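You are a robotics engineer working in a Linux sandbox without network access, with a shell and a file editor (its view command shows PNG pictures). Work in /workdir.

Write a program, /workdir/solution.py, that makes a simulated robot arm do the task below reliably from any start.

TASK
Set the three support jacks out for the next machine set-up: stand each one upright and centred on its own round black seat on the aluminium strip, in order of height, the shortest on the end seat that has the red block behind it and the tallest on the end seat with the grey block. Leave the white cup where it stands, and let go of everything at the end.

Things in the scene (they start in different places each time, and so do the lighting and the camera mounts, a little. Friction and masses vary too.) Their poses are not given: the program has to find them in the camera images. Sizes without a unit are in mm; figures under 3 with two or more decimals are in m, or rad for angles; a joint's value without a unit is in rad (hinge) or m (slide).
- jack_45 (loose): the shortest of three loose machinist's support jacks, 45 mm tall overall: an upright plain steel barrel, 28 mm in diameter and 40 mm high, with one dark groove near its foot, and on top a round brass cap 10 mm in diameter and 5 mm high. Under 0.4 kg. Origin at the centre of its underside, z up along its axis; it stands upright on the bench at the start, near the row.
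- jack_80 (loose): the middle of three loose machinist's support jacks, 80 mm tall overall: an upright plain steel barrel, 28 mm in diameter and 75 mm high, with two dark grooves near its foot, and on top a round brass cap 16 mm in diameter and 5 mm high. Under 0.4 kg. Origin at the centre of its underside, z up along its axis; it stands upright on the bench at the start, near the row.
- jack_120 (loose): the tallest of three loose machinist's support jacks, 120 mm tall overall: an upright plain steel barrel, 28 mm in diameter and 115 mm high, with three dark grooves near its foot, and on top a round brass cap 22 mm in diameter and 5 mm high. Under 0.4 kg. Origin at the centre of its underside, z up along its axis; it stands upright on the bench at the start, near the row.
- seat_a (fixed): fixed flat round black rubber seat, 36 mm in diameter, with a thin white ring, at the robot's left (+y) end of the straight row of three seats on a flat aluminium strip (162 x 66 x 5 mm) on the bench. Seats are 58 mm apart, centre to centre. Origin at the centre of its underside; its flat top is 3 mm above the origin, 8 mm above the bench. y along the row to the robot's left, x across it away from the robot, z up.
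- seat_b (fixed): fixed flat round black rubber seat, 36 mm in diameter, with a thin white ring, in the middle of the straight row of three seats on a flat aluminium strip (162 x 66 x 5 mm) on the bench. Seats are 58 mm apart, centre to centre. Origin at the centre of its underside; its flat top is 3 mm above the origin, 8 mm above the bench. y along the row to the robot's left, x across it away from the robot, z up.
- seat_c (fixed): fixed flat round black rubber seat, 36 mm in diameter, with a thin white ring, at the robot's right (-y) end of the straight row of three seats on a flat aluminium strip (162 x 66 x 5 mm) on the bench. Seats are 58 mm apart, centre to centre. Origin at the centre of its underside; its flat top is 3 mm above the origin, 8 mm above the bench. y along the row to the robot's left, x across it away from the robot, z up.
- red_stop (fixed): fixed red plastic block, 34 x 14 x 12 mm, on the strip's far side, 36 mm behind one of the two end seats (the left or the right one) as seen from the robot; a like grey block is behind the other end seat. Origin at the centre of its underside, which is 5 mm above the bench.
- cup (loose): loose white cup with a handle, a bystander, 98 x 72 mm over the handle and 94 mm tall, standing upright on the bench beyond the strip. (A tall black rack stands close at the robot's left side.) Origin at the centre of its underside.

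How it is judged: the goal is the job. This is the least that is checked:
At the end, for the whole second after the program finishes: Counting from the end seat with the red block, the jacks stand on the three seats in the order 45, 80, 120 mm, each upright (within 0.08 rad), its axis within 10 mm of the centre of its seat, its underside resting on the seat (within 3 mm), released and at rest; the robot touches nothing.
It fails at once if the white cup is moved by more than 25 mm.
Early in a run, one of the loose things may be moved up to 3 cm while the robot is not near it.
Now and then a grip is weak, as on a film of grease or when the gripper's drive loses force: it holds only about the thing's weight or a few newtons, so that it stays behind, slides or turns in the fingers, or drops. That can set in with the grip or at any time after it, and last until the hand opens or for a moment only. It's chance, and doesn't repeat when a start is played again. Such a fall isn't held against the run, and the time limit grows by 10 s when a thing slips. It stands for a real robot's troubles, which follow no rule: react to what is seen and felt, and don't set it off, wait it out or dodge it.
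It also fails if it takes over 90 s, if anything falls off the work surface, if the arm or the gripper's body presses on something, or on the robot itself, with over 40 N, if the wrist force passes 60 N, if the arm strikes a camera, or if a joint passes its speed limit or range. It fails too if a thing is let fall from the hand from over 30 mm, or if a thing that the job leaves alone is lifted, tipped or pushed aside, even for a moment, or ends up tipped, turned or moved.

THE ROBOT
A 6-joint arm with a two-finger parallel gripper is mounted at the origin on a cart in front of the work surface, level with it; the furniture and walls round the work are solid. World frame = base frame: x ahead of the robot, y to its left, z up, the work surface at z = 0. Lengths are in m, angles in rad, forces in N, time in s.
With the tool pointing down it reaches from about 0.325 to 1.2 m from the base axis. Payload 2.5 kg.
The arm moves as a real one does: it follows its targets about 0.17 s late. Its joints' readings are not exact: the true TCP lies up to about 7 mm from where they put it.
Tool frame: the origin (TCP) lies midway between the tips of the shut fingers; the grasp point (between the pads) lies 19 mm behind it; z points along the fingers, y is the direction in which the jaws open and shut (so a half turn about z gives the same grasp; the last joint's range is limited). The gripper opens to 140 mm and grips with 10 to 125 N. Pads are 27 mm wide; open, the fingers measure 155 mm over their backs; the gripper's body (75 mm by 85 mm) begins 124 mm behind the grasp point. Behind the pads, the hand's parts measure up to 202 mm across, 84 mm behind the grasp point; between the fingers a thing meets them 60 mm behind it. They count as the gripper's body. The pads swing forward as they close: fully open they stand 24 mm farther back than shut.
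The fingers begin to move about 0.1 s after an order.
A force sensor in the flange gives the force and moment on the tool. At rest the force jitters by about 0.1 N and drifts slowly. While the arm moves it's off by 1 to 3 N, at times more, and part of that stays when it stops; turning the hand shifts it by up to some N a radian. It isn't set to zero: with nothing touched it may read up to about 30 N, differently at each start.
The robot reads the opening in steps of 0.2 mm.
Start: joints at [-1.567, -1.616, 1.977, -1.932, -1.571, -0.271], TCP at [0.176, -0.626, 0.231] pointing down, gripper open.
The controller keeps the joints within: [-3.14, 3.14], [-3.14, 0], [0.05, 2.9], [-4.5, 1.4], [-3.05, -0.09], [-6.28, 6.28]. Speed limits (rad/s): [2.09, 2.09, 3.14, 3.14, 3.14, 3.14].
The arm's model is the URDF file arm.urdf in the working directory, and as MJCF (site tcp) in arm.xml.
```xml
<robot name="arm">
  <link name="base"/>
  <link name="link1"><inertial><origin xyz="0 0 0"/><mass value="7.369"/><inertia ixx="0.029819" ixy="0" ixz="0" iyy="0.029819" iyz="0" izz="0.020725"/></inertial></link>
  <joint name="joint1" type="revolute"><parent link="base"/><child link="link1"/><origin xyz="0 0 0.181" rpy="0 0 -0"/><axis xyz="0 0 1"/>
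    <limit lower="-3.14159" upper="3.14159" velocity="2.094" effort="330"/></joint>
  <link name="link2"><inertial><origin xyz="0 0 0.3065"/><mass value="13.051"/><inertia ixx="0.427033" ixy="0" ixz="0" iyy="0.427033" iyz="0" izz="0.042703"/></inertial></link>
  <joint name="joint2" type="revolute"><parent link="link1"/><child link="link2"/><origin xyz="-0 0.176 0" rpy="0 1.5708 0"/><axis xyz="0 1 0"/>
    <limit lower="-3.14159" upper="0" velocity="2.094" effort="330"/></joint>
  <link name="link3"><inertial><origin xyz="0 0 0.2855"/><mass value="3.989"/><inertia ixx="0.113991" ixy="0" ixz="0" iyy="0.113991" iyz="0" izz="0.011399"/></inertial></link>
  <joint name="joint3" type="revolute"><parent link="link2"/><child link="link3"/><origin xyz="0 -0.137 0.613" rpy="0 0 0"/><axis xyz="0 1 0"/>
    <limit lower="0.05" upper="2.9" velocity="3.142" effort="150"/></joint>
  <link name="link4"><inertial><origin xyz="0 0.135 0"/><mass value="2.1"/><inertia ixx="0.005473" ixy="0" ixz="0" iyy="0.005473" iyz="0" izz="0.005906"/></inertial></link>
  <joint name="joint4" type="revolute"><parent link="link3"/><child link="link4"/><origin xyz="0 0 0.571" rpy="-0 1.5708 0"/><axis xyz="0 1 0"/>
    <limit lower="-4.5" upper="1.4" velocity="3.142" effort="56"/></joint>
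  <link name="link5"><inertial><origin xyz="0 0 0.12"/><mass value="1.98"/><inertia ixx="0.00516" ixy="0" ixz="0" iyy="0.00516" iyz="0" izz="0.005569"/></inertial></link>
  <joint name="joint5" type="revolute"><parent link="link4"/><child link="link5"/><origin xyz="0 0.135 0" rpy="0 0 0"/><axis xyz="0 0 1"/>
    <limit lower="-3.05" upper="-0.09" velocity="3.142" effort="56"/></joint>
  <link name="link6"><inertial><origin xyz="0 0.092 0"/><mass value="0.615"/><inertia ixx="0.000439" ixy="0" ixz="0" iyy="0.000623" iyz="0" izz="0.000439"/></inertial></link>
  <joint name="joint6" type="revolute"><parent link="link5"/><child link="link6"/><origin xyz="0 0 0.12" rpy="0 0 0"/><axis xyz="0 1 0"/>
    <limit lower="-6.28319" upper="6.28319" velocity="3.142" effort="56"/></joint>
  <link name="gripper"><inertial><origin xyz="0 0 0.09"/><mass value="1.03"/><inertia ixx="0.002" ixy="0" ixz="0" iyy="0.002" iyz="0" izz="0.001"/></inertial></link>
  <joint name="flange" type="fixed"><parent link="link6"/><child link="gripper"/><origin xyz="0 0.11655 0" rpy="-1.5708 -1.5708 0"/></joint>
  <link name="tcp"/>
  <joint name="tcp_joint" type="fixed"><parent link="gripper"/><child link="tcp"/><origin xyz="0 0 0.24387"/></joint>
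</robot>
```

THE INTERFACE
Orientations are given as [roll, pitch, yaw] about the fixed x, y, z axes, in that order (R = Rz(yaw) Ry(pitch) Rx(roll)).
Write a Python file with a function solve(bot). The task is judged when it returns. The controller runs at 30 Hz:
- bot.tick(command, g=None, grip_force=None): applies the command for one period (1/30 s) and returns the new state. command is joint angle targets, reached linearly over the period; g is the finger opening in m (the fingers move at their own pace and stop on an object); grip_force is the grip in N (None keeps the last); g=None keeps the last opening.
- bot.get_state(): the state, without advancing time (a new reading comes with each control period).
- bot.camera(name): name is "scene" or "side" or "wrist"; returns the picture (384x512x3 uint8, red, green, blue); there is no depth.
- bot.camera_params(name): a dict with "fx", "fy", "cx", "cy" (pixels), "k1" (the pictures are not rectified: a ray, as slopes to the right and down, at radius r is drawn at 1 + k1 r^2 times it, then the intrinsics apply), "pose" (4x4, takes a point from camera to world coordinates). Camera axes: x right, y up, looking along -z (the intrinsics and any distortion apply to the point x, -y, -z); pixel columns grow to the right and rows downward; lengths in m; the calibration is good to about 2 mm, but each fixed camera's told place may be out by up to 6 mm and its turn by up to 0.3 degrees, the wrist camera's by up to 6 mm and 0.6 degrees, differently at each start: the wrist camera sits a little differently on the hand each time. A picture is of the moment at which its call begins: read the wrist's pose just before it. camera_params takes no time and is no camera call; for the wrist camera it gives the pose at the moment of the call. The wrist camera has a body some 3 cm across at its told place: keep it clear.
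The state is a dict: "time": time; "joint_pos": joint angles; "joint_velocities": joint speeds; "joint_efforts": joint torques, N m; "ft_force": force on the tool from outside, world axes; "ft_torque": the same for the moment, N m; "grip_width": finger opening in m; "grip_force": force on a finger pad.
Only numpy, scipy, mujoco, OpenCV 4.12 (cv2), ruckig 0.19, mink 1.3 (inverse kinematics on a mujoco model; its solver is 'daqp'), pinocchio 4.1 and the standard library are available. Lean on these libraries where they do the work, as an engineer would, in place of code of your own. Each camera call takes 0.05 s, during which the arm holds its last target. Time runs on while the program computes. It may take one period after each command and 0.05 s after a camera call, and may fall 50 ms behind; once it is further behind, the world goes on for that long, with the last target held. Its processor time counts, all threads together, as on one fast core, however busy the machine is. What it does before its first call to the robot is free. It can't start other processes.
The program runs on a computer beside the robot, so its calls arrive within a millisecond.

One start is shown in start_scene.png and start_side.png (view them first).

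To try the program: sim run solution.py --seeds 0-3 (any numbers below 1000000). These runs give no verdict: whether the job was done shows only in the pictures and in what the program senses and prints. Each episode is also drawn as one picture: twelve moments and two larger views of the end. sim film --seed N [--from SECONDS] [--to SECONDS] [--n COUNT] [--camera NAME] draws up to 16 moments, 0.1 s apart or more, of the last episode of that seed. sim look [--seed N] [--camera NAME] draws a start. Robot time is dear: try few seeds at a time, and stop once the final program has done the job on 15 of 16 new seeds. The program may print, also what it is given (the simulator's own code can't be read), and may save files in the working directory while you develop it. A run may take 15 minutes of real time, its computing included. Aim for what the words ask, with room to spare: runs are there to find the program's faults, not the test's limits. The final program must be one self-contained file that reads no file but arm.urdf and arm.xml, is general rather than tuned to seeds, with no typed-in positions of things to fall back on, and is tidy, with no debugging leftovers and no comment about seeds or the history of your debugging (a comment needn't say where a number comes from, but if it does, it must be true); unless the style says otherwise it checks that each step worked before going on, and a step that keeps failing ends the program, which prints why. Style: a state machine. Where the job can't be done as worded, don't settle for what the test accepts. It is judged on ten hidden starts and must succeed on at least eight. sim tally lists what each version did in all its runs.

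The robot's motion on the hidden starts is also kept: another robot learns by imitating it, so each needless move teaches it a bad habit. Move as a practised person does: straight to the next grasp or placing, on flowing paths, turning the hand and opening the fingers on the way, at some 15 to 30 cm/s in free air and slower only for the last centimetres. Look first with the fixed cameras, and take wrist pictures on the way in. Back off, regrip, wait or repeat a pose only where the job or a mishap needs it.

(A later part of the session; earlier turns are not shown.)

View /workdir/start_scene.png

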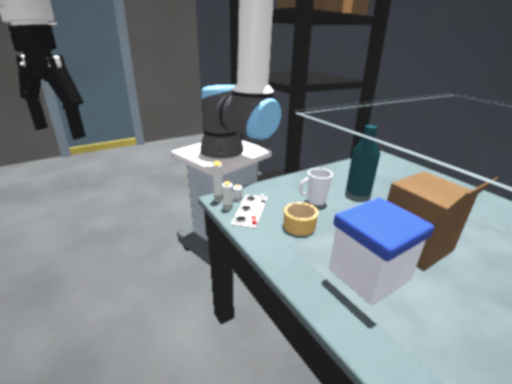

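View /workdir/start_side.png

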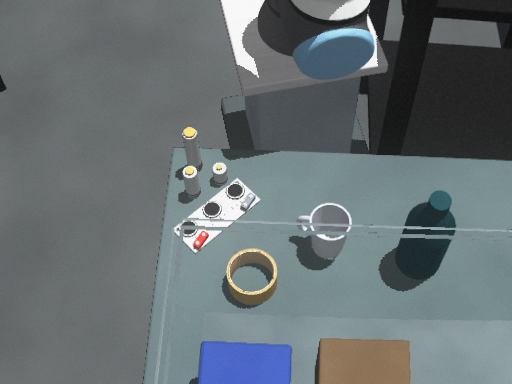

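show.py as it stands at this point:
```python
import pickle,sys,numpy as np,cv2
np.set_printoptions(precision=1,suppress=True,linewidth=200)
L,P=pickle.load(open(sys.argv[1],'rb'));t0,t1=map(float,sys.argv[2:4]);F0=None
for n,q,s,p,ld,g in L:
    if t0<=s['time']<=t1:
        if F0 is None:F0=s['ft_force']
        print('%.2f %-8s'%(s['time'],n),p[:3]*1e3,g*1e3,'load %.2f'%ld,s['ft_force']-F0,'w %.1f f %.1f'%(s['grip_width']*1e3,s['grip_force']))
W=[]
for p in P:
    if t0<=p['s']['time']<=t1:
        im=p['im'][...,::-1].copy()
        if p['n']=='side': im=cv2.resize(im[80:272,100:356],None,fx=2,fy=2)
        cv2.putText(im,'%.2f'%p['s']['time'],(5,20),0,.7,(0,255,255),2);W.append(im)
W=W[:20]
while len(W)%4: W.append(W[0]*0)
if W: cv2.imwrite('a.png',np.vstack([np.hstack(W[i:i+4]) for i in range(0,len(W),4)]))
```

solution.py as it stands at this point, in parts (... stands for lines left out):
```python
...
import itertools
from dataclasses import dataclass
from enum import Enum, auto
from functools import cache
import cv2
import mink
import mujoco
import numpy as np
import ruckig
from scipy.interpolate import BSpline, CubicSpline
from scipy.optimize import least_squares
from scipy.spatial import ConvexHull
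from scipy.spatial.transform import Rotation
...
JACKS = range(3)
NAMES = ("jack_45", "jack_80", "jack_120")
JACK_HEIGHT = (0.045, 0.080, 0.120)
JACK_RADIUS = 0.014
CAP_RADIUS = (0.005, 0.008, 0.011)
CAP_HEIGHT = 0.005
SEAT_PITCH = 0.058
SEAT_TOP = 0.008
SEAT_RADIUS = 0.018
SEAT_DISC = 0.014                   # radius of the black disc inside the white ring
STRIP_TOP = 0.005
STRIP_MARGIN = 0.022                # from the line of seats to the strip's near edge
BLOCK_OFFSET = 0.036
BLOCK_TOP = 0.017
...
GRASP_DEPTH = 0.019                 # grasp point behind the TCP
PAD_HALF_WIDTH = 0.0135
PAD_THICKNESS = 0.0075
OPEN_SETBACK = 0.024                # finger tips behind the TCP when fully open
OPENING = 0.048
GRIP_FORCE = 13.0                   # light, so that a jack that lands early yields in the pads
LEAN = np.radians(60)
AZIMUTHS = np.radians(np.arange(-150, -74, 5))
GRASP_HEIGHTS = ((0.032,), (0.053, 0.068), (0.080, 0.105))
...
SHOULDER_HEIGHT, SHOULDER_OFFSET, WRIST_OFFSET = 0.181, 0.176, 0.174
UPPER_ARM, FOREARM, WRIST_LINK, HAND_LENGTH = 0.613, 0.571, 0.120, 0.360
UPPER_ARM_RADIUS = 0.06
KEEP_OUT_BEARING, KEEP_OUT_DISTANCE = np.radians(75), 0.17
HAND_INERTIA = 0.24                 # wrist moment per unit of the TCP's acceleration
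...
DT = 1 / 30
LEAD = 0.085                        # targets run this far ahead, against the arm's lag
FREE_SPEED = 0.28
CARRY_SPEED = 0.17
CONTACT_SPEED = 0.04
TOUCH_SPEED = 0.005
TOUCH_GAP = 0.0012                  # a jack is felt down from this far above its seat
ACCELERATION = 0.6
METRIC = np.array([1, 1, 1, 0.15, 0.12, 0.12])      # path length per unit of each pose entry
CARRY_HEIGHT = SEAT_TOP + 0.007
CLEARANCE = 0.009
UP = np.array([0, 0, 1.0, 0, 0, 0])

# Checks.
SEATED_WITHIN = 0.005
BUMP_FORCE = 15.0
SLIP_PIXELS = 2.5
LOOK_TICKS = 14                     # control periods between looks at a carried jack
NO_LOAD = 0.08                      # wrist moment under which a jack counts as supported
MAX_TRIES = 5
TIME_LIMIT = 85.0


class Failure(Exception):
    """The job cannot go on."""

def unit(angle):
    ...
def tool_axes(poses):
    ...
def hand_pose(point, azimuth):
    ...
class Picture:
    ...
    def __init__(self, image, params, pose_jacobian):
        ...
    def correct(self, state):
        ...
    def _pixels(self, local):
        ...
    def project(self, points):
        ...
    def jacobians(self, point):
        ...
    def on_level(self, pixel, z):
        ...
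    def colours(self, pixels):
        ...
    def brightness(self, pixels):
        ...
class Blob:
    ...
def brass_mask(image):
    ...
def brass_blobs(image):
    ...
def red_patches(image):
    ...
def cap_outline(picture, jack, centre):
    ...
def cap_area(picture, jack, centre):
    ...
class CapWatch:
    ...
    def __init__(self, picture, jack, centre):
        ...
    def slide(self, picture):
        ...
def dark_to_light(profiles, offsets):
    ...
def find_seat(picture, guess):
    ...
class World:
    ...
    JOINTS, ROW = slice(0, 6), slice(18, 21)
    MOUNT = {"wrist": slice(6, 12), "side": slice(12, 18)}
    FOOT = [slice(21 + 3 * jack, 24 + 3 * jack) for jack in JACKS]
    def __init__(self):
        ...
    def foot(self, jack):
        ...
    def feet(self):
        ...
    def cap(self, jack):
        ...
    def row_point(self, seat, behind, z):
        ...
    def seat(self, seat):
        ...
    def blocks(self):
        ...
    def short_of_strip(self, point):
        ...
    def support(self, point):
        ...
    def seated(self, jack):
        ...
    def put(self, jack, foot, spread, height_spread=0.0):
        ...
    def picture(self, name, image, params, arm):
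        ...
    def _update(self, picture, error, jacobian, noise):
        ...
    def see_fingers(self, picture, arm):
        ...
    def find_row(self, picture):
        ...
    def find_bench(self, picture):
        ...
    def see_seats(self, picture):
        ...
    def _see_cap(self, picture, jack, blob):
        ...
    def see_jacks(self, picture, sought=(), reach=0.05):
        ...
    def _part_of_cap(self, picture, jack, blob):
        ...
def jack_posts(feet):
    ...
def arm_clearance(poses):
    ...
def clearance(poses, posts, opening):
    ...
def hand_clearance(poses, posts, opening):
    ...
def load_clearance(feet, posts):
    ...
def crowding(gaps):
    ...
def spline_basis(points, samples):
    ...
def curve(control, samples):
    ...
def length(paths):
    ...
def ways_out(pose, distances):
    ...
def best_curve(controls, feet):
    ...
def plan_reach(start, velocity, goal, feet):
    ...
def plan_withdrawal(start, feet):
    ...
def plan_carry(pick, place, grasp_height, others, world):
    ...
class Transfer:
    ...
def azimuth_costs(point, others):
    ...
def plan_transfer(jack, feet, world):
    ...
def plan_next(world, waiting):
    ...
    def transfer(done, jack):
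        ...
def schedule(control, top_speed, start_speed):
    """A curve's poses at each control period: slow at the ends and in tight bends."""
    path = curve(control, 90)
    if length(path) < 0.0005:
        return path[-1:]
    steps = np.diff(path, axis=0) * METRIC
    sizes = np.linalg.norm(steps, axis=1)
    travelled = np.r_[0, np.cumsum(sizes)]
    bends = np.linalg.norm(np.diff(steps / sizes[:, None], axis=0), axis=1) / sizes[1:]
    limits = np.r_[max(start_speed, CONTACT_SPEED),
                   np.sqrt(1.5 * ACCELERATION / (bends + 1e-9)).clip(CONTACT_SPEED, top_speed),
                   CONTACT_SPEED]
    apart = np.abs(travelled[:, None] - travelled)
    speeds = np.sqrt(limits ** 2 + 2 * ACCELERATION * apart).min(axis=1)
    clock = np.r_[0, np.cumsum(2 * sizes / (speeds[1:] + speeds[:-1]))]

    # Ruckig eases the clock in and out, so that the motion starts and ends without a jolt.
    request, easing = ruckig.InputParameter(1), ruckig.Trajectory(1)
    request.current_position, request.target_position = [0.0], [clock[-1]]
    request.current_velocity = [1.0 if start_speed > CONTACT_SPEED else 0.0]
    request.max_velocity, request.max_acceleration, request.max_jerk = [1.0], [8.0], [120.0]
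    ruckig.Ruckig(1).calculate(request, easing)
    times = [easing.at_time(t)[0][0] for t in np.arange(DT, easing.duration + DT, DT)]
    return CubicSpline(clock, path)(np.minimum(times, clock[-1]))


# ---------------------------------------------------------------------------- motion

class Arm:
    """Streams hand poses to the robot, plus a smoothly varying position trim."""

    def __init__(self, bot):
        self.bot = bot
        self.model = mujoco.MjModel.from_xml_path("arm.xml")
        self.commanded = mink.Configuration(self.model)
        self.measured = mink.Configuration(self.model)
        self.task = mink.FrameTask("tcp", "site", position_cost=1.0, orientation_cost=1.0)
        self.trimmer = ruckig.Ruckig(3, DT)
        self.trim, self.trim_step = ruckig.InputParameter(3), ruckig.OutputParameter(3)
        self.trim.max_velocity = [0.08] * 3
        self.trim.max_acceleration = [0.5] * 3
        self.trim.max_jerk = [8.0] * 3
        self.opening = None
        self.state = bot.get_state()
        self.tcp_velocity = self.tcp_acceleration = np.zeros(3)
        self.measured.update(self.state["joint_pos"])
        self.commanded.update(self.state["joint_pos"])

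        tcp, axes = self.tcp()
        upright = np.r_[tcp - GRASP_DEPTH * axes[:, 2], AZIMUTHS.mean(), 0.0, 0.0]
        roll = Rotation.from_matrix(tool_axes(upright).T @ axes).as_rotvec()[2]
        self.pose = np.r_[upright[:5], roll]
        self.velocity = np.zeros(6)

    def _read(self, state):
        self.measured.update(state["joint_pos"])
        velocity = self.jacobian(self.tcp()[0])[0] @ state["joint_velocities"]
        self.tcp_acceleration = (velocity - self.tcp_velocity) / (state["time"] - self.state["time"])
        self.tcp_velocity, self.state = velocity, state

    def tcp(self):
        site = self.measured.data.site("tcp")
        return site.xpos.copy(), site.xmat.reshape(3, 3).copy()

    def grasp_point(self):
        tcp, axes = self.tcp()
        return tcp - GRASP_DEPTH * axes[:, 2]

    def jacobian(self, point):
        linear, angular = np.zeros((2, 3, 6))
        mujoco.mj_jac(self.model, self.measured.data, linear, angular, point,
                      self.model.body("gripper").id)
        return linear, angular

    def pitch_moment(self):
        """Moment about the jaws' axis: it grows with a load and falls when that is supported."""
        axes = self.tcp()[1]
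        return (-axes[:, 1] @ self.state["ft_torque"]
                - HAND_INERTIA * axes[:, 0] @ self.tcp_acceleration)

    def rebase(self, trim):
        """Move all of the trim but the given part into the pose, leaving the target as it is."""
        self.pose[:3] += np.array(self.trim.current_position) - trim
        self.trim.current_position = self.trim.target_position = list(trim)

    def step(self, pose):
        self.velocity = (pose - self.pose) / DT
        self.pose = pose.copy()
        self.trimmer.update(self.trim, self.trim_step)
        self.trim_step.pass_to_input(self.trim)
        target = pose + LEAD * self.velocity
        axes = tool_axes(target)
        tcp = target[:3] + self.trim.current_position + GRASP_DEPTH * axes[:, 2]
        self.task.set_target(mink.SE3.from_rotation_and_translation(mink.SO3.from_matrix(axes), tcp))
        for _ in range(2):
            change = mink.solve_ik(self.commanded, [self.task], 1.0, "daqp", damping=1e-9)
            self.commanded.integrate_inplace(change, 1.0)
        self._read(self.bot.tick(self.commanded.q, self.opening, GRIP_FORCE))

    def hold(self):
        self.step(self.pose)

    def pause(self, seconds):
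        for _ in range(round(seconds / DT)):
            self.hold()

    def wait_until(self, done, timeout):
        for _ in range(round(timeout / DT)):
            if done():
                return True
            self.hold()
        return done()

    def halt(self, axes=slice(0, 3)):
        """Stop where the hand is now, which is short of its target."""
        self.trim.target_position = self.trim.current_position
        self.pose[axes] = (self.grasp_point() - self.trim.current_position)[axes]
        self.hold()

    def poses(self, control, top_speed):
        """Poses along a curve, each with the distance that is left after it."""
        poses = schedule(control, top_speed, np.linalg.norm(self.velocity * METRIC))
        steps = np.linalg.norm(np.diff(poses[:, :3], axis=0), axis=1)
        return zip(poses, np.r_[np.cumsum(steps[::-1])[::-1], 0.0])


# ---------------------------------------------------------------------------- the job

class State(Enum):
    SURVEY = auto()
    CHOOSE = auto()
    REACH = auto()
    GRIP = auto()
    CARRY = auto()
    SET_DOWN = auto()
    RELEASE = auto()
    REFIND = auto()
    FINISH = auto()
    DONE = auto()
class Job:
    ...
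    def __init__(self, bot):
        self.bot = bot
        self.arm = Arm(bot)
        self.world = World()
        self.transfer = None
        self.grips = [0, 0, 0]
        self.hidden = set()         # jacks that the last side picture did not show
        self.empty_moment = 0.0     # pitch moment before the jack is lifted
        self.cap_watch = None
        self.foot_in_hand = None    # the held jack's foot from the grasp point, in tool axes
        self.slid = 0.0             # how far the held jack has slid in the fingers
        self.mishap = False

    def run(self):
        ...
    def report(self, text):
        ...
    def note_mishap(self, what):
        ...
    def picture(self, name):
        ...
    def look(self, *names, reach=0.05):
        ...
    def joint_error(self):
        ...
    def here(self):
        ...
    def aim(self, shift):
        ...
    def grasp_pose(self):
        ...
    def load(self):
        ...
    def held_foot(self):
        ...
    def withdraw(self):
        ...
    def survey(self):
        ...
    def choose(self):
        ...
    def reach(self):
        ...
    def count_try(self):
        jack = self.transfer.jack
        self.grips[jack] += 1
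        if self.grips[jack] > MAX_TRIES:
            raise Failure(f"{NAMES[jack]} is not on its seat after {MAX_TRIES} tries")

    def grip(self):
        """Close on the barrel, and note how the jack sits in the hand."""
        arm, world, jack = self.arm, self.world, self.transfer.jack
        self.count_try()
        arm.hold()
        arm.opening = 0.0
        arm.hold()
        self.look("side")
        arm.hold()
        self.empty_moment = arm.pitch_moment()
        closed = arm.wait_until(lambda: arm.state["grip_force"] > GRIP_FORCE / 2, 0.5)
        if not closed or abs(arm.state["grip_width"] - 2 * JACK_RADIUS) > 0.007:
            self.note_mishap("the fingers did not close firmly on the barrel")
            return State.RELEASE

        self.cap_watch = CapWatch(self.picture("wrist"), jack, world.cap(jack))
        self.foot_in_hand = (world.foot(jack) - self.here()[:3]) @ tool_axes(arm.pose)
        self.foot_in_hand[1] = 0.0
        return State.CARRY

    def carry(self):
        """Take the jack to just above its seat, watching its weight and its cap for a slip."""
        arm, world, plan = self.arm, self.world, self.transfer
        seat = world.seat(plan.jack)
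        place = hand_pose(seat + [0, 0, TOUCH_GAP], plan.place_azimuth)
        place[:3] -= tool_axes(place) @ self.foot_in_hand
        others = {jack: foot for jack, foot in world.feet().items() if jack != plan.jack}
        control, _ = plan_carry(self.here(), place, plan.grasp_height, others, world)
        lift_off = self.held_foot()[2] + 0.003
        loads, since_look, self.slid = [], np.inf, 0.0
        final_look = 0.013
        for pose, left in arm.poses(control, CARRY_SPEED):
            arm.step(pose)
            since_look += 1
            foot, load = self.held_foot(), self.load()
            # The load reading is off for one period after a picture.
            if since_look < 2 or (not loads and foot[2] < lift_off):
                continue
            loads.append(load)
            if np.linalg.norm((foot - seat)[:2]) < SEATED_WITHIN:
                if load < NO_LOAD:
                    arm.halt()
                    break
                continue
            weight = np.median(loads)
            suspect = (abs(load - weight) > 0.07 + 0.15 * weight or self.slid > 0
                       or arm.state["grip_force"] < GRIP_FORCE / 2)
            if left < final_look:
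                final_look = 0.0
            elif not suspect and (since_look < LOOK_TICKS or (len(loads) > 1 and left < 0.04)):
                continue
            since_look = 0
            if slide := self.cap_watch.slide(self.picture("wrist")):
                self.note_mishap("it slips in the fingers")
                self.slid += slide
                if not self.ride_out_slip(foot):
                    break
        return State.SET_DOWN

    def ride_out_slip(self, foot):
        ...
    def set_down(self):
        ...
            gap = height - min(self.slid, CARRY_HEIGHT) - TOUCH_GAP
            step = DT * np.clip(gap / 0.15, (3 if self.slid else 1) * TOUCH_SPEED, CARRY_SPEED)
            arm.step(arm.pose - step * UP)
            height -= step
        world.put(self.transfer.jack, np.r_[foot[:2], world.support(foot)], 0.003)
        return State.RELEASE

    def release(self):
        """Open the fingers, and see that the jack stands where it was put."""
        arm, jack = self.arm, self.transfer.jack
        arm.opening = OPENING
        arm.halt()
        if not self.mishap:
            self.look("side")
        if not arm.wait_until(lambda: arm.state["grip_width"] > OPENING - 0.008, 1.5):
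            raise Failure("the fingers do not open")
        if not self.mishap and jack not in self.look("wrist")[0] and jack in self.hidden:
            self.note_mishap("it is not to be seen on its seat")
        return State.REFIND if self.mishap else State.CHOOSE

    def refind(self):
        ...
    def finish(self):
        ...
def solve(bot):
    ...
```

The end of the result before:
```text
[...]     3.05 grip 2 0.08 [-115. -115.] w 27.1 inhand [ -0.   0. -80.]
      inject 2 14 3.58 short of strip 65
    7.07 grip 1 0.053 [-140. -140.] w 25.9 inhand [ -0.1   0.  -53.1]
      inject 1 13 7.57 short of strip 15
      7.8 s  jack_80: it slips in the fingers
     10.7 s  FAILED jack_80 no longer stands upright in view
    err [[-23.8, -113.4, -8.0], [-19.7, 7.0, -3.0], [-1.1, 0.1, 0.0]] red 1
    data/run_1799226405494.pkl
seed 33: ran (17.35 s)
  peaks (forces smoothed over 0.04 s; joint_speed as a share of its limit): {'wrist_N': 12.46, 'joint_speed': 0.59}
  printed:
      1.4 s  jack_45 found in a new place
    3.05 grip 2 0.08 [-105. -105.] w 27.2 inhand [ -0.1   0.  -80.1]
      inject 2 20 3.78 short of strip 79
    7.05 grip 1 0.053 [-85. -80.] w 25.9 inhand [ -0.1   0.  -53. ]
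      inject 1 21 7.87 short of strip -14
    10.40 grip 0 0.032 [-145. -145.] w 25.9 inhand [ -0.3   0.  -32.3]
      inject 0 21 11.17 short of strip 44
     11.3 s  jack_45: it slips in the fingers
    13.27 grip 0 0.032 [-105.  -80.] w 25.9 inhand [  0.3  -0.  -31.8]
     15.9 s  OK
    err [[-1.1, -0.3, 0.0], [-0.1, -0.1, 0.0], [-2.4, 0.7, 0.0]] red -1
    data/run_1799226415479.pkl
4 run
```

```bash
cd /workdir; python show.py data/run_1799226409555.pkl 7.4 8.3 | cut -c1-120; echo; python show.py data/run_1799226405568.pkl 13.7 14.3 | cut -c1-120; echo; python show.py data/run_1799226405494.pkl 7.0 10.8 | awk '$1>7.5&&$1<8.5'| cut -c1-120
```

View /workdir/a.png

```text
7.42 carry    [ 413.4 -278.    68. ] [ 402.6 -287.5   68.8] load 0.47 [0. 0. 0.] w 25.9 f 16.0
7.45 carry    [ 416.7 -275.6   68. ] [ 407.  -284.2   68.7] load 0.46 [0.4 1.5 0.4] w 25.9 f 16.0
7.48 carry    [ 419.4 -273.5   67.8] [ 411.2 -281.1   68.7] load 0.44 [1.2 0.7 0.2] w 25.9 f 16.0
7.57 carry    [ 421.7 -271.9   67.6] [ 419.3 -275.    68.5] load 0.16 [1.7 1.8 1.5] w 27.4 f 0.2
7.60 carry    [ 423.3 -270.6   67.2] [ 421.4 -273.3   68.4] load -0.04 [-0.2  1.   1.7] w 27.6 f 0.7
7.63 carry    [ 421.8 -271.8   67.8] [ 422.9 -272.1   68.3] load -1.48 [-3.8  0.2  7.2] w 27.6 f 3.7
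7.67 set_down [ 421.8 -271.8   67.8] [ 423.9 -271.2   68.2] load -2.38 [-4.8 -0.   9.8] w 27.6 f 6.7
7.70 set_down [ 421.8 -271.8   67.8] [ 424.1 -271.    68.1] load -1.35 [-1.2  0.7  5.8] w 27.6 f 2.8
7.73 release  [ 424.5 -269.5   67.5] [ 423.7 -271.4   68.1] load -0.47 [-0.8  0.5  3. ] w 27.6 f 1.3
7.82 release  [ 424.5 -269.5   67.5] [ 423.2 -272.    68.1] load -0.01 [-0.2  0.7  1.2] w 29.9 f 0.0
7.85 release  [ 424.5 -269.5   67.5] [ 423.4 -271.8   68.1] load -0.01 [0.2 1.  1.2] w 37.5 f 0.0
7.88 release  [ 424.5 -269.5   67.5] [ 423.5 -271.6   68.1] load 0.00 [0.4 1.  1.6] w 45.5 f 0.0
7.97 reach    [ 424.3 -269.6   66.6] [ 423.8 -271.2   68.1] load 0.01 [-0.2  1.6  1.5] w 48.0 f 0.0
8.00 reach    [ 424.3 -269.8   66.7] [ 423.9 -271.2   68.1] load 0.01 [-0.2  1.6  1.7] w 48.0 f 0.0
8.03 reach    [ 424.4 -270.4   67. ] [ 424.  -271.2   68.1] load 0.00 [0.  1.8 1.8] w 48.0 f 0.0
8.07 reach    [ 424.6 -271.5   67.5] [ 424.  -271.2   68.2] load 0.00 [0.2 1.6 1.8] w 48.0 f 0.0
8.10 reach    [ 425.  -273.5   68.4] [ 424.  -271.6   68.4] load 0.00 [0.  1.7 1.5] w 48.0 f 0.0
8.13 reach    [ 425.4 -276.2   69.7] [ 424.2 -272.3   68.7] load -0.01 [0.  1.8 1.7] w 48.0 f 0.0
8.17 reach    [ 426.  -279.6   71.3] [ 424.5 -273.7   69.4] load -0.00 [-0.2  1.7  1.4] w 48.0 f 0.0
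8.20 reach    [ 426.7 -283.5   73.2] [ 424.8 -275.9   70.5] load 0.01 [-0.3  1.9  2.1] w 48.0 f 0.0
8.23 reach    [ 427.4 -288.1   75.3] [ 425.4 -278.9   71.9] load 0.01 [-0.3  1.7  1. ] w 48.0 f 0.0
8.27 reach    [ 428.1 -293.2   77.8] [ 426.  -282.5   73.6] load -0.01 [-0.5  1.9  0.7] w 48.0 f 0.0
8.30 reach    [ 428.8 -298.9   80.5] [ 426.7 -286.8   75.6] load 0.01 [0.1 2.2 1. ] w 48.0 f 0.0

13.70 carry    [ 392.  -229.5   46.9] [ 383.3 -236.6   48.6] load 0.27 [0. 0. 0.] w 25.9 f 15.4
13.78 carry    [ 394.4 -228.3   46.7] [ 392.4 -231.9   48.3] load 0.27 [ 1.  -0.2  0.9] w 25.9 f 15.4
13.82 carry    [ 396.2 -227.4   46.3] [ 394.7 -230.6   48.2] load 0.29 [ 0.  -0.3  0.2] w 25.9 f 15.4
13.85 carry    [ 397.2 -226.9   45.4] [ 396.6 -229.7   48.1] load 0.27 [-0.1  0.1  0.1] w 25.9 f 15.4
13.88 carry    [ 397.6 -226.7   43.9] [ 397.9 -229.    47.8] load 0.25 [-0.4 -0.5  0.6] w 25.9 f 15.4
13.92 carry    [ 397.6 -226.7   42.6] [ 398.8 -228.6   47.2] load -0.03 [-0.3 -0.7  1.5] w 27.4 f 0.0
13.95 carry    [ 398.5 -226.2   45.8] [ 399.1 -228.5   46.1] load -0.01 [-0.4 -0.4  1.4] w 27.6 f 0.0
13.98 set_down [ 398.5 -226.2   45.8] [ 399.  -228.5   44.9] load 0.15 [-1.  -0.6  0.1] w 27.6 f 0.0
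14.02 set_down [ 398.5 -226.2   45.8] [ 398.9 -228.5   44.6] load -0.07 [-1.3 -1.3  0.1] w 27.6 f 0.0
14.05 release  [ 398.6 -226.    43.2] [ 398.8 -228.5   45. ] load -0.03 [-1.  -0.8  1. ] w 27.6 f 0.0
14.13 release  [ 398.6 -226.    43.2] [ 398.8 -228.6   45.6] load 0.01 [-1.  -0.8  1.5] w 29.9 f 0.0
14.17 release  [ 398.6 -226.    43.2] [ 398.9 -228.6   45.4] load -0.01 [-0.8 -0.8  1.8] w 37.5 f 0.0
14.20 release  [ 398.6 -226.    43.2] [ 398.9 -228.6   45.2] load -0.00 [-0.8 -0.5  1.5] w 45.5 f 0.0
14.28 finish   [ 398.4 -226.2   43. ] [ 398.9 -228.5   44.8] load -0.01 [-0.9 -0.2  1.2] w 48.0 f 0.0

7.53 carry    [ 372.8 -247.1   67.8] [ 365.9 -246.4   68.4] load 0.61 [-1.5  0.  -1.9] w 25.9 f 16.1
7.57 carry    [ 376.7 -248.6   68. ] [ 367.8 -247.1   69. ] load 0.60 [-0.7  0.1 -2.9] w 25.9 f 16.1
7.60 carry    [ 381.1 -250.2   68. ] [ 370.5 -248.1   69.3] load 0.61 [-0.3  0.2 -2.4] w 25.9 f 16.1
7.63 carry    [ 386.2 -252.1   68. ] [ 373.9 -249.4   69.3] load 0.62 [-0.3 -0.2 -2.3] w 25.9 f 16.1
7.67 carry    [ 391.6 -254.1   68. ] [ 378.  -251.    69.2] load 0.62 [-0.7 -0.2 -2.5] w 25.9 f 16.1
7.70 carry    [ 396.9 -256.1   68. ] [ 382.7 -252.8   69. ] load -0.02 [-0.  -0.9 -0.3] w 27.4 f 0.0
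7.78 carry    [ 402.2 -258.1   68. ] [ 395.5 -257.8   68.7] load -0.03 [ 2.6 -1.2 -0.4] w 27.6 f 0.0
7.82 carry    [ 407.1 -259.9   68. ] [ 399.7 -259.3   68.7] load -0.15 [0.4 0.3 0.9] w 27.6 f 0.4
7.90 carry    [ 400.4 -257.9   68. ] [ 408.9 -261.7   68.7] load -7.66 [-14.6  14.5  28.1] w 27.7 f 26.9
7.93 carry    [ 400.4 -257.9   68. ] [ 411.4 -262.1   68.7] load -10.94 [-13.9  18.1  38.9] w 27.7 f 35.1
7.97 carry    [ 400.4 -257.9   68. ] [ 410.9 -261.8   68.8] load -9.40 [-10.9  14.4  33.6] w 27.7 f 31.2
8.00 carry    [ 400.4 -257.9   68. ] [ 408.8 -261.2   68.8] load -7.13 [-6.7  7.8 25.2] w 27.7 f 22.3
8.03 carry    [ 400.4 -257.9   68. ] [ 406.5 -260.9   68.8] load -4.74 [-3.5  3.1 16.7] w 27.7 f 15.6
8.07 set_down [ 400.4 -257.9   68. ] [ 404.7 -260.7   68.8] load -2.75 [-2.1  0.9  9.7] w 27.7 f 11.1
8.10 set_down [ 400.4 -257.9   68. ] [ 403.2 -260.5   68.7] load -1.16 [-0.4 -0.7  4.8] w 27.7 f 7.8
8.13 release  [ 403.8 -259.    68.2] [ 402.1 -260.2   68.7] load -0.38 [ 0.4 -0.3  1.1] w 27.7 f 5.6
8.17 release  [ 403.8 -259.    68.2] [ 401.4 -260.    68.6] load -0.23 [-0.3 -0.5  0.8] w 27.6 f 4.0
8.20 release  [ 403.8 -259.    68.2] [ 401.4 -259.9   68.6] load -0.20 [0.5 0.2 1. ] w 27.6 f 3.7
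8.23 release  [ 403.8 -259.    68.2] [ 401.7 -260.    68.6] load 0.01 [ 0.7 -0.5 -0.3] w 33.5 f 0.0
8.27 release  [ 403.8 -259.    68.2] [ 402.  -260.1   68.7] load 0.01 [ 0.3 -0.2 -0.4] w 41.6 f 0.0
8.30 refind   [ 403.8 -259.    68.2] [ 402.3 -260.2   68.7] load 0.03 [ 0.5 -0.5 -0.7] w 47.2 f 0.1
8.33 refind   [ 403.8 -259.    68.2] [ 402.6 -260.3   68.7] load 0.00 [ 0.1 -0.6 -0.2] w 47.8 f 0.0
8.37 refind   [ 403.8 -259.    68.2] [ 402.8 -260.4   68.7] load -0.00 [ 0.2 -0.5 -0.3] w 48.0 f 0.0
8.40 refind   [ 403.8 -259.    68.2] [ 402.9 -260.4   68.7] load 0.01 [ 0.6 -0.2 -0.3] w 48.0 f 0.0
8.43 refind   [ 403.8 -259.    68.2] [ 403.  -260.4   68.7] load 0.01 [ 0.3 -0.4 -0.5] w 48.0 f 0.0
8.47 refind   [ 403.8 -259.    68.2] [ 403.  -260.4   68.7] load 0.01 [ 0.7  0.  -0.4] w 48.0 f 0.0
```

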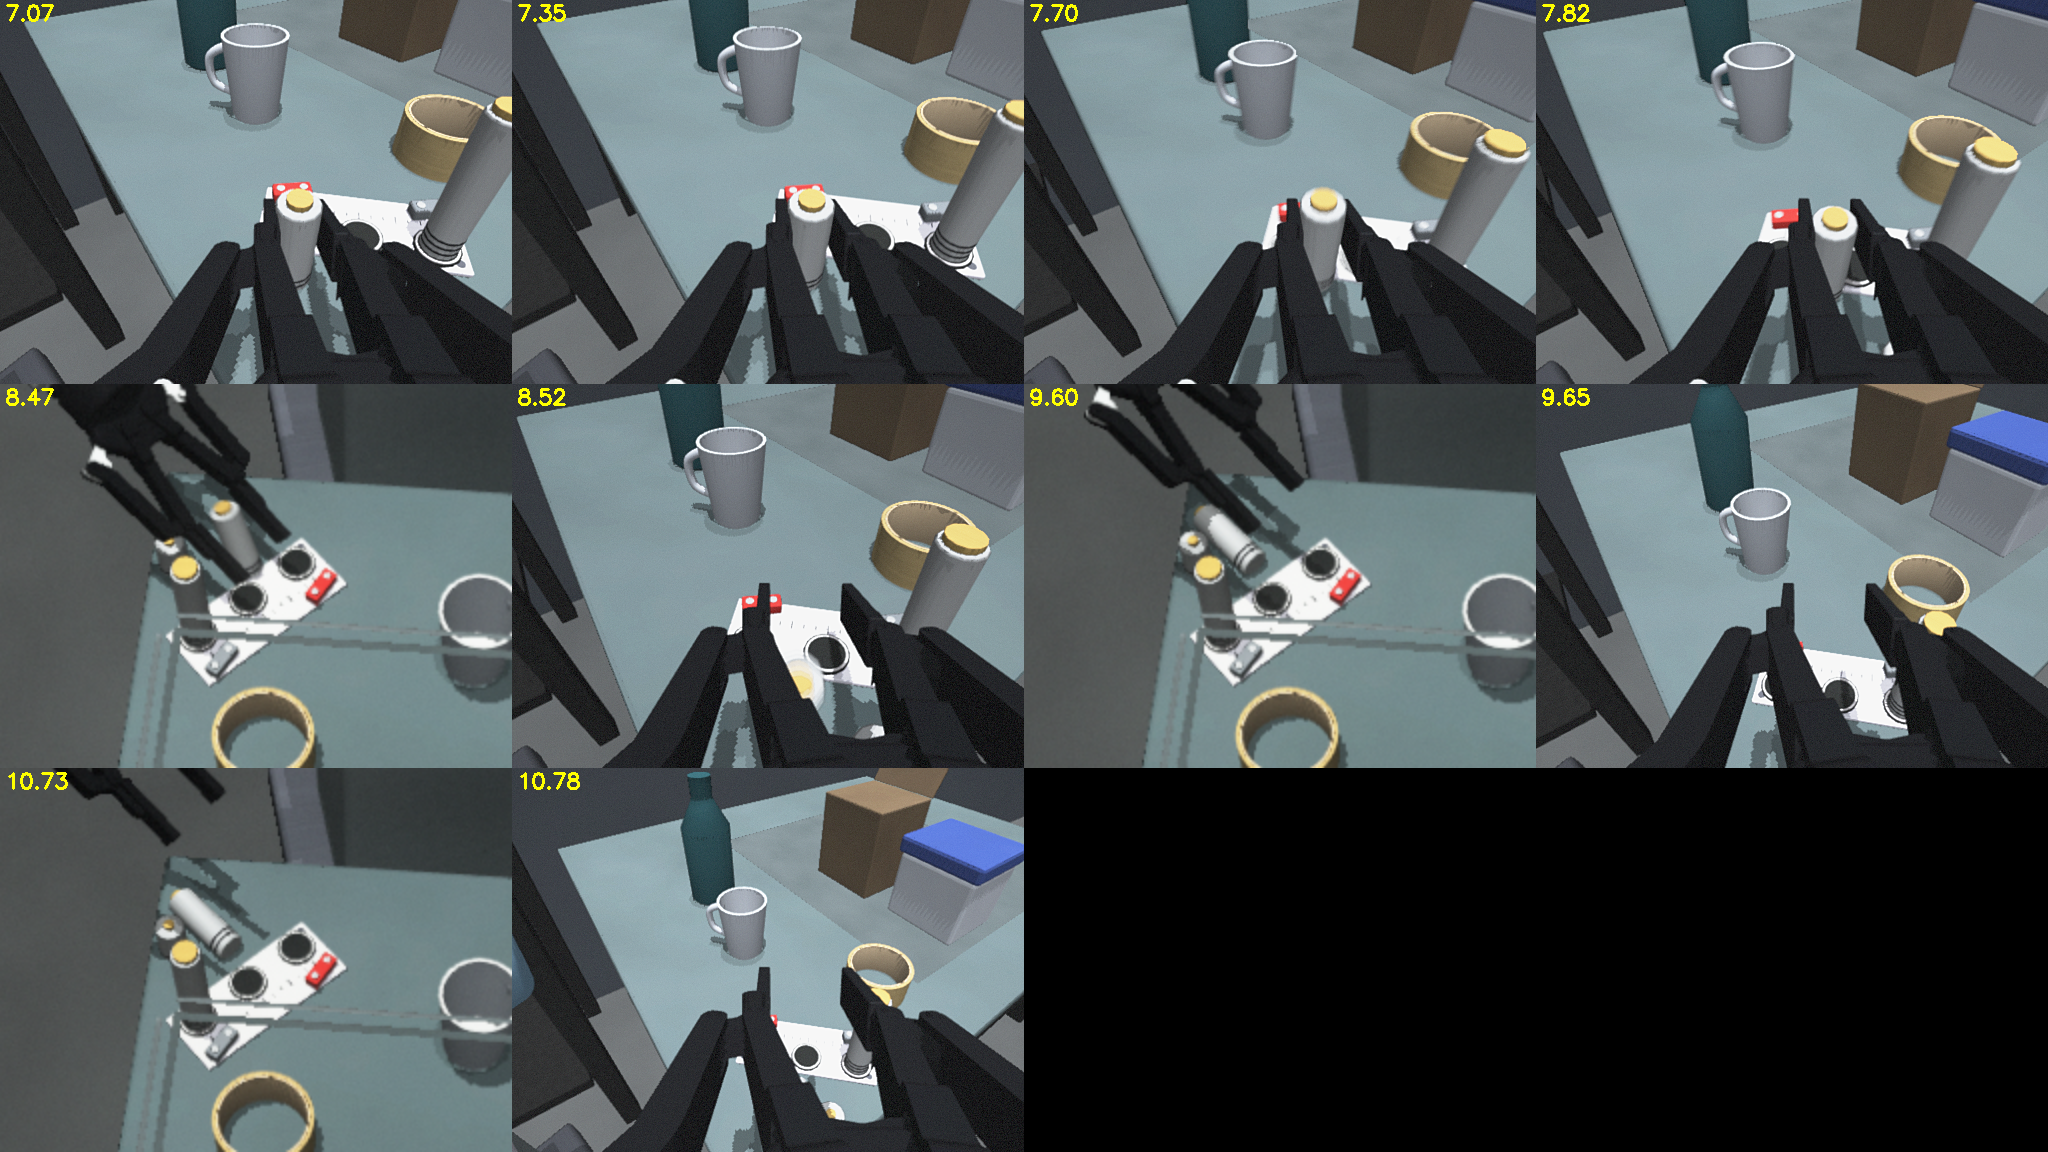

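```bash
cd /workdir; python - <<'E'
import pickle,glob,numpy as np
for f in sorted(glob.glob('data/run*'))[8:22]:
    L,P=pickle.load(open(f,'rb'));idx=np.flatnonzero([l[0]=='carry' for l in L]);o=[]
    for seg in np.split(idx,np.flatnonzero(np.diff(idx)>1)+1):
        z0=L[seg[0]][5][2];ld=[];dev=0;end=L[seg[-1]][5]
        for i in seg:
            if (not ld and L[i][5][2]<z0+.003) or L[i][2]['time']-L[i-1][2]['time']>.04: continue
            ld.append(L[i][4])
            if np.linalg.norm((L[i][5]-end)[:2])>.005: dev=max(dev,abs(ld[-1]-np.median(ld)))
        o.append('%.2f+-%.2f'%(np.median(ld),dev))
    print(o)
E
python - <<'E'
s=open('/workdir/solution.py').read()
def rep(a,b):
    global s
    assert s.count(a)==1,(s.count(a),a); s=s.replace(a,b)
def between(a,b,new):
    global s
    i=s.index(a);j=s.index(b,i);s=s[:i]+new+s[j:]
rep("    CARRY = auto()\n","    CARRY = auto()\n    SLIP = auto()\n")
rep("        self.foot_in_hand[1] = 0.0\n","        self.foot_in_hand[1] = 0.0      # the pads have centred it\n        self.loads, self.slid = [], 0.0\n")
rep("        self.slid = 0.0             # how","        self.loads = []             # load readings since the held jack left the ground\n        self.slid = 0.0             # how")
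between("        lift_off = self.held_foot()","    def release",'''        lift_off = world.foot(plan.jack)[2] + 0.003
        since_look, final_look = np.inf, 0.013
        for pose, left in arm.poses(control, CARRY_SPEED):
            arm.step(pose)
            since_look += 1
            foot, load = self.held_foot(), self.load()
            # The load reading is off for one period after a picture.
            if since_look < 2 or (not self.loads and foot[2] < lift_off):
                continue
            if np.linalg.norm((foot - seat)[:2]) < SEATED_WITHIN:
                if load < NO_LOAD:
                    arm.halt()
                    break
                continue
            self.loads.append(load)
            weight = np.median(self.loads)
            if abs(load - weight) > 0.06 + 0.4 * weight or arm.state["grip_force"] < GRIP_FORCE / 2:
                arm.halt(axes=slice(0, 2))
                return State.SLIP
            due = since_look >= LOOK_TICKS and (left > 0.04 or len(self.loads) == 1)
            if due or left < final_look or abs(load - weight) > 0.07 + 0.15 * weight:
                since_look = 0
                if left < final_look:
                    final_look = 0.0
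                if self.has_slid():
                    arm.halt(axes=slice(0, 2))
                    return State.SLIP
        return State.SET_DOWN

    def has_slid(self):
        """Look at the held jack, and take any slide in the fingers into account."""
        slide = min(self.cap_watch.slide(self.picture("wrist")), JACK_HEIGHT[self.transfer.jack])
        self.slid += slide
        self.foot_in_hand -= slide * self.arm.tcp()[1][2]
        return slide > 0

    def slip(self):
        """The load has changed or the jack has slid: carry on, or stand it down to grip afresh."""
        arm = self.arm
        self.count_try()
        arm.pause(0.2)
        hanging = self.load() > max(0.7 * np.median(self.loads), NO_LOAD)
        firm = arm.state["grip_force"] > GRIP_FORCE / 2
        self.has_slid()
        if hanging and firm and not self.slid:
            return State.CARRY
        self.note_mishap("it slips in the fingers")
        # Over the strip there is no level place to stand it short of a seat.
        if hanging and self.world.short_of_strip(self.held_foot()) < JACK_RADIUS:
            return State.CARRY
        return State.SET_DOWN

    def set_down(self):
        """Lower the jack until its weight is off the hand."""
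        arm, world = self.arm, self.world
        arm.pause(2 * DT)
        foot = self.held_foot()
        height = foot[2] - world.support(foot)
        while self.load() > NO_LOAD:
            if height < -0.005 - min(self.slid, CARRY_HEIGHT):
                self.note_mishap("no touch-down was felt")
                break
            slowest = 2 * TOUCH_SPEED if self.slid else TOUCH_SPEED
            step = DT * np.clip((height - TOUCH_GAP) / 0.2, slowest, CARRY_SPEED)
            arm.step(arm.pose - step * UP)
            height -= step
        world.put(self.transfer.jack, np.r_[foot[:2], world.support(foot)], 0.003)
        return State.RELEASE

''')
rep("MAX_TRIES = 5","MAX_TRIES = 8")
s=s.replace("self.grips","self.tries")
open('/workdir/solution.py','w').write(s)
E
sed -i 's/job.grips/job.tries/; s/0.0275 if slack/0.0285 if slack/' wrap_inj.txt; cat solution.py wrap_inj.txt > inj.py; sim run inj.py --seeds 34-37 | grep -v -e drawn
```

```text
['0.64+-0.03', '0.41+-0.05', '0.32+-0.03']
['0.58+-0.05', '0.48+-0.04', '0.31+-0.03']
['0.58+-0.06', '0.53+-0.04', '0.28+-0.05']
['0.58+-0.04', '0.69+-0.06', '0.32+-0.04']
['0.85+-0.06', '0.50+-0.06', '0.28+-0.03']
['-0.56+-0.00', '0.81+-0.09']
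['0.57+-0.05', '0.75+-0.09', '0.30+-0.02']
['0.66+-0.09', '0.54+-0.04', '-0.03+-0.00', '0.24+-0.04']
['0.27+-0.03', '0.81+-0.07', '0.60+-0.06']
['0.44+-0.03', '0.58+-0.05', '0.28+-0.04']
['0.58+-0.04', '0.75+-0.05', '0.34+-0.05']
['0.68+-0.05', '0.54+-0.04', '0.24+-0.02']
['0.89+-0.06', '0.47+-0.04', '0.23+-0.03']
['0.81+-0.05', '0.23+-0.02', '0.37+-0.05']
seed 34: ran (22.7 s)
  peaks (forces smoothed over 0.04 s; joint_speed as a share of its limit): {'wrist_N': 15.18, 'joint_speed': 0.6}
  printed:
      2.0 s  jack_45 found in a new place
    3.20 grip 2 0.08 [-90. -90.] w 26.9 inhand [ -0.3   0.  -80. ]
      inject 2 13 3.7 short of strip 35
      4.1 s  jack_120: it slips in the fingers
    5.72 grip 2 0.08 [-115. -115.] w 27.1 inhand [ -0.4   0.  -80. ]
    9.32 grip 1 0.053 [-140. -140.] w 25.9 inhand [ -0.3   0.  -53.2]
      inject 1 20 10.05 short of strip -3
     10.4 s  jack_80: it slips in the fingers
    11.65 grip 1 0.053 [-140. -140.] w 25.9 inhand [ -0.2   0.  -53. ]
    14.55 grip 0 0.032 [-140. -140.] w 25.9 inhand [ -0.3   0.  -32.2]
      inject 0 11 14.98 short of strip 79
     15.3 s  jack_45: it slips in the fingers
    16.63 grip 0 0.032 [-140. -140.] w 25.9 inhand [ -0.2   0.  -32.1]
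     17.3 s  jack_45: it slips in the fingers
    18.62 grip 0 0.032 [-140. -140.] w 25.9 inhand [ -0.2   0.  -32.1]
     21.3 s  OK
    err [[-0.4, 0.6, 0.0], [-0.3, 0.6, 0.0], [-1.0, 1.0, 0.0]] red 1
    data/run_1799226522034.pkl
seed 35: ran (8.17 s)
  peaks (forces smoothed over 0.04 s; joint_speed as a share of its limit): {'wrist_N': 5.26, 'joint_speed': 0.57}
  printed:
    3.12 grip 1 0.053 [-105. -105.] w 25.9 inhand [ -0.2   0.  -53.1]
      inject 1 14 3.65 short of strip 28
      4.0 s  jack_80: it slips in the fingers
      6.8 s  FAILED jack_80 no longer stands upright in view
    err [[-32.6, -28.6, -8.0], [-26.3, -17.3, -8.0], [-137.5, 35.1, -8.0]] red 1
    data/run_1799226484950.pkl
seed 36: ran (24.5 s)
  peaks (forces smoothed over 0.04 s; joint_speed as a share of its limit): {'wrist_N': 16.95, 'joint_speed': 0.56}
  printed:
    3.08 grip 2 0.08 [-110. -110.] w 27.1 inhand [ -0.2   0.  -80. ]
      inject 2 12 3.55 short of strip 32
      3.9 s  jack_120: it slips in the fingers
    5.33 grip 2 0.08 [-100. -100.] w 27.1 inhand [ -0.2   0.  -79.8]
    8.88 grip 1 0.053 [-110.  -80.] w 25.9 inhand [ -0.2   0.  -53. ]
      9.4 s  jack_80: it slips in the fingers
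    11.10 grip 1 0.053 [-110.  -80.] w 25.9 inhand [ -0.1   0.  -53. ]
     11.7 s  jack_80: it slips in the fingers
    13.48 grip 1 0.053 [-110.  -80.] w 25.9 inhand [ -0.   0. -53.]
    17.48 grip 0 0.032 [-130. -130.] w 25.9 inhand [ -0.3   0.  -32.3]
      inject 0 23 18.37 short of strip 37
     18.7 s  jack_45: it slips in the fingers
    20.58 grip 0 0.032 [-85. -80.] w 25.9 inhand [  0.3  -0.  -31.7]
     23.1 s  OK
    err [[-0.3, 0.1, 0.0], [-1.2, -0.0, 0.0], [-1.5, 0.4, 0.0]] red -1
    data/run_1799226512664.pkl
seed 37: ran (20.63 s)
  peaks (forces smoothed over 0.04 s; joint_speed as a share of its limit): {'wrist_N': 8.78, 'joint_speed': 0.54}
  printed:
    3.05 grip 2 0.105 [-115. -115.] w 27.1 inhand [-1.00e-01  0.00e+00 -1.05e+02]
      inject 2 21 3.82 short of strip 3
      4.2 s  jack_120: it slips in the fingers
    6.20 grip 2 0.105 [-115. -115.] w 28.7 inhand [  -1.4    0.  -104.9]
      8.3 s  jack_120 found in a new place
    9.42 grip 0 0.032 [-120. -120.] w 25.9 inhand [ -0.3   0.  -32.1]
      inject 0 13 9.92 short of strip 80
     10.3 s  jack_45: it slips in the fingers
    11.63 grip 0 0.032 [-115. -115.] w 25.9 inhand [  0.3  -0.  -32. ]
    15.45 grip 1 0.053 [-120. -120.] w 25.9 inhand [ -0.1   0.  -53.2]
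      inject 1 15 16.02 short of strip 20
     16.4 s  jack_80: it slips in the fingers
     19.2 s  FAILED jack_80 no longer stands upright in view
    err [[0.1, 0.1, 0.0], [-37.7, 8.8, -8.0], [-3.8, 26.6, -0.0]] red -1
    data/run_1799226504043.pkl
4 run
```

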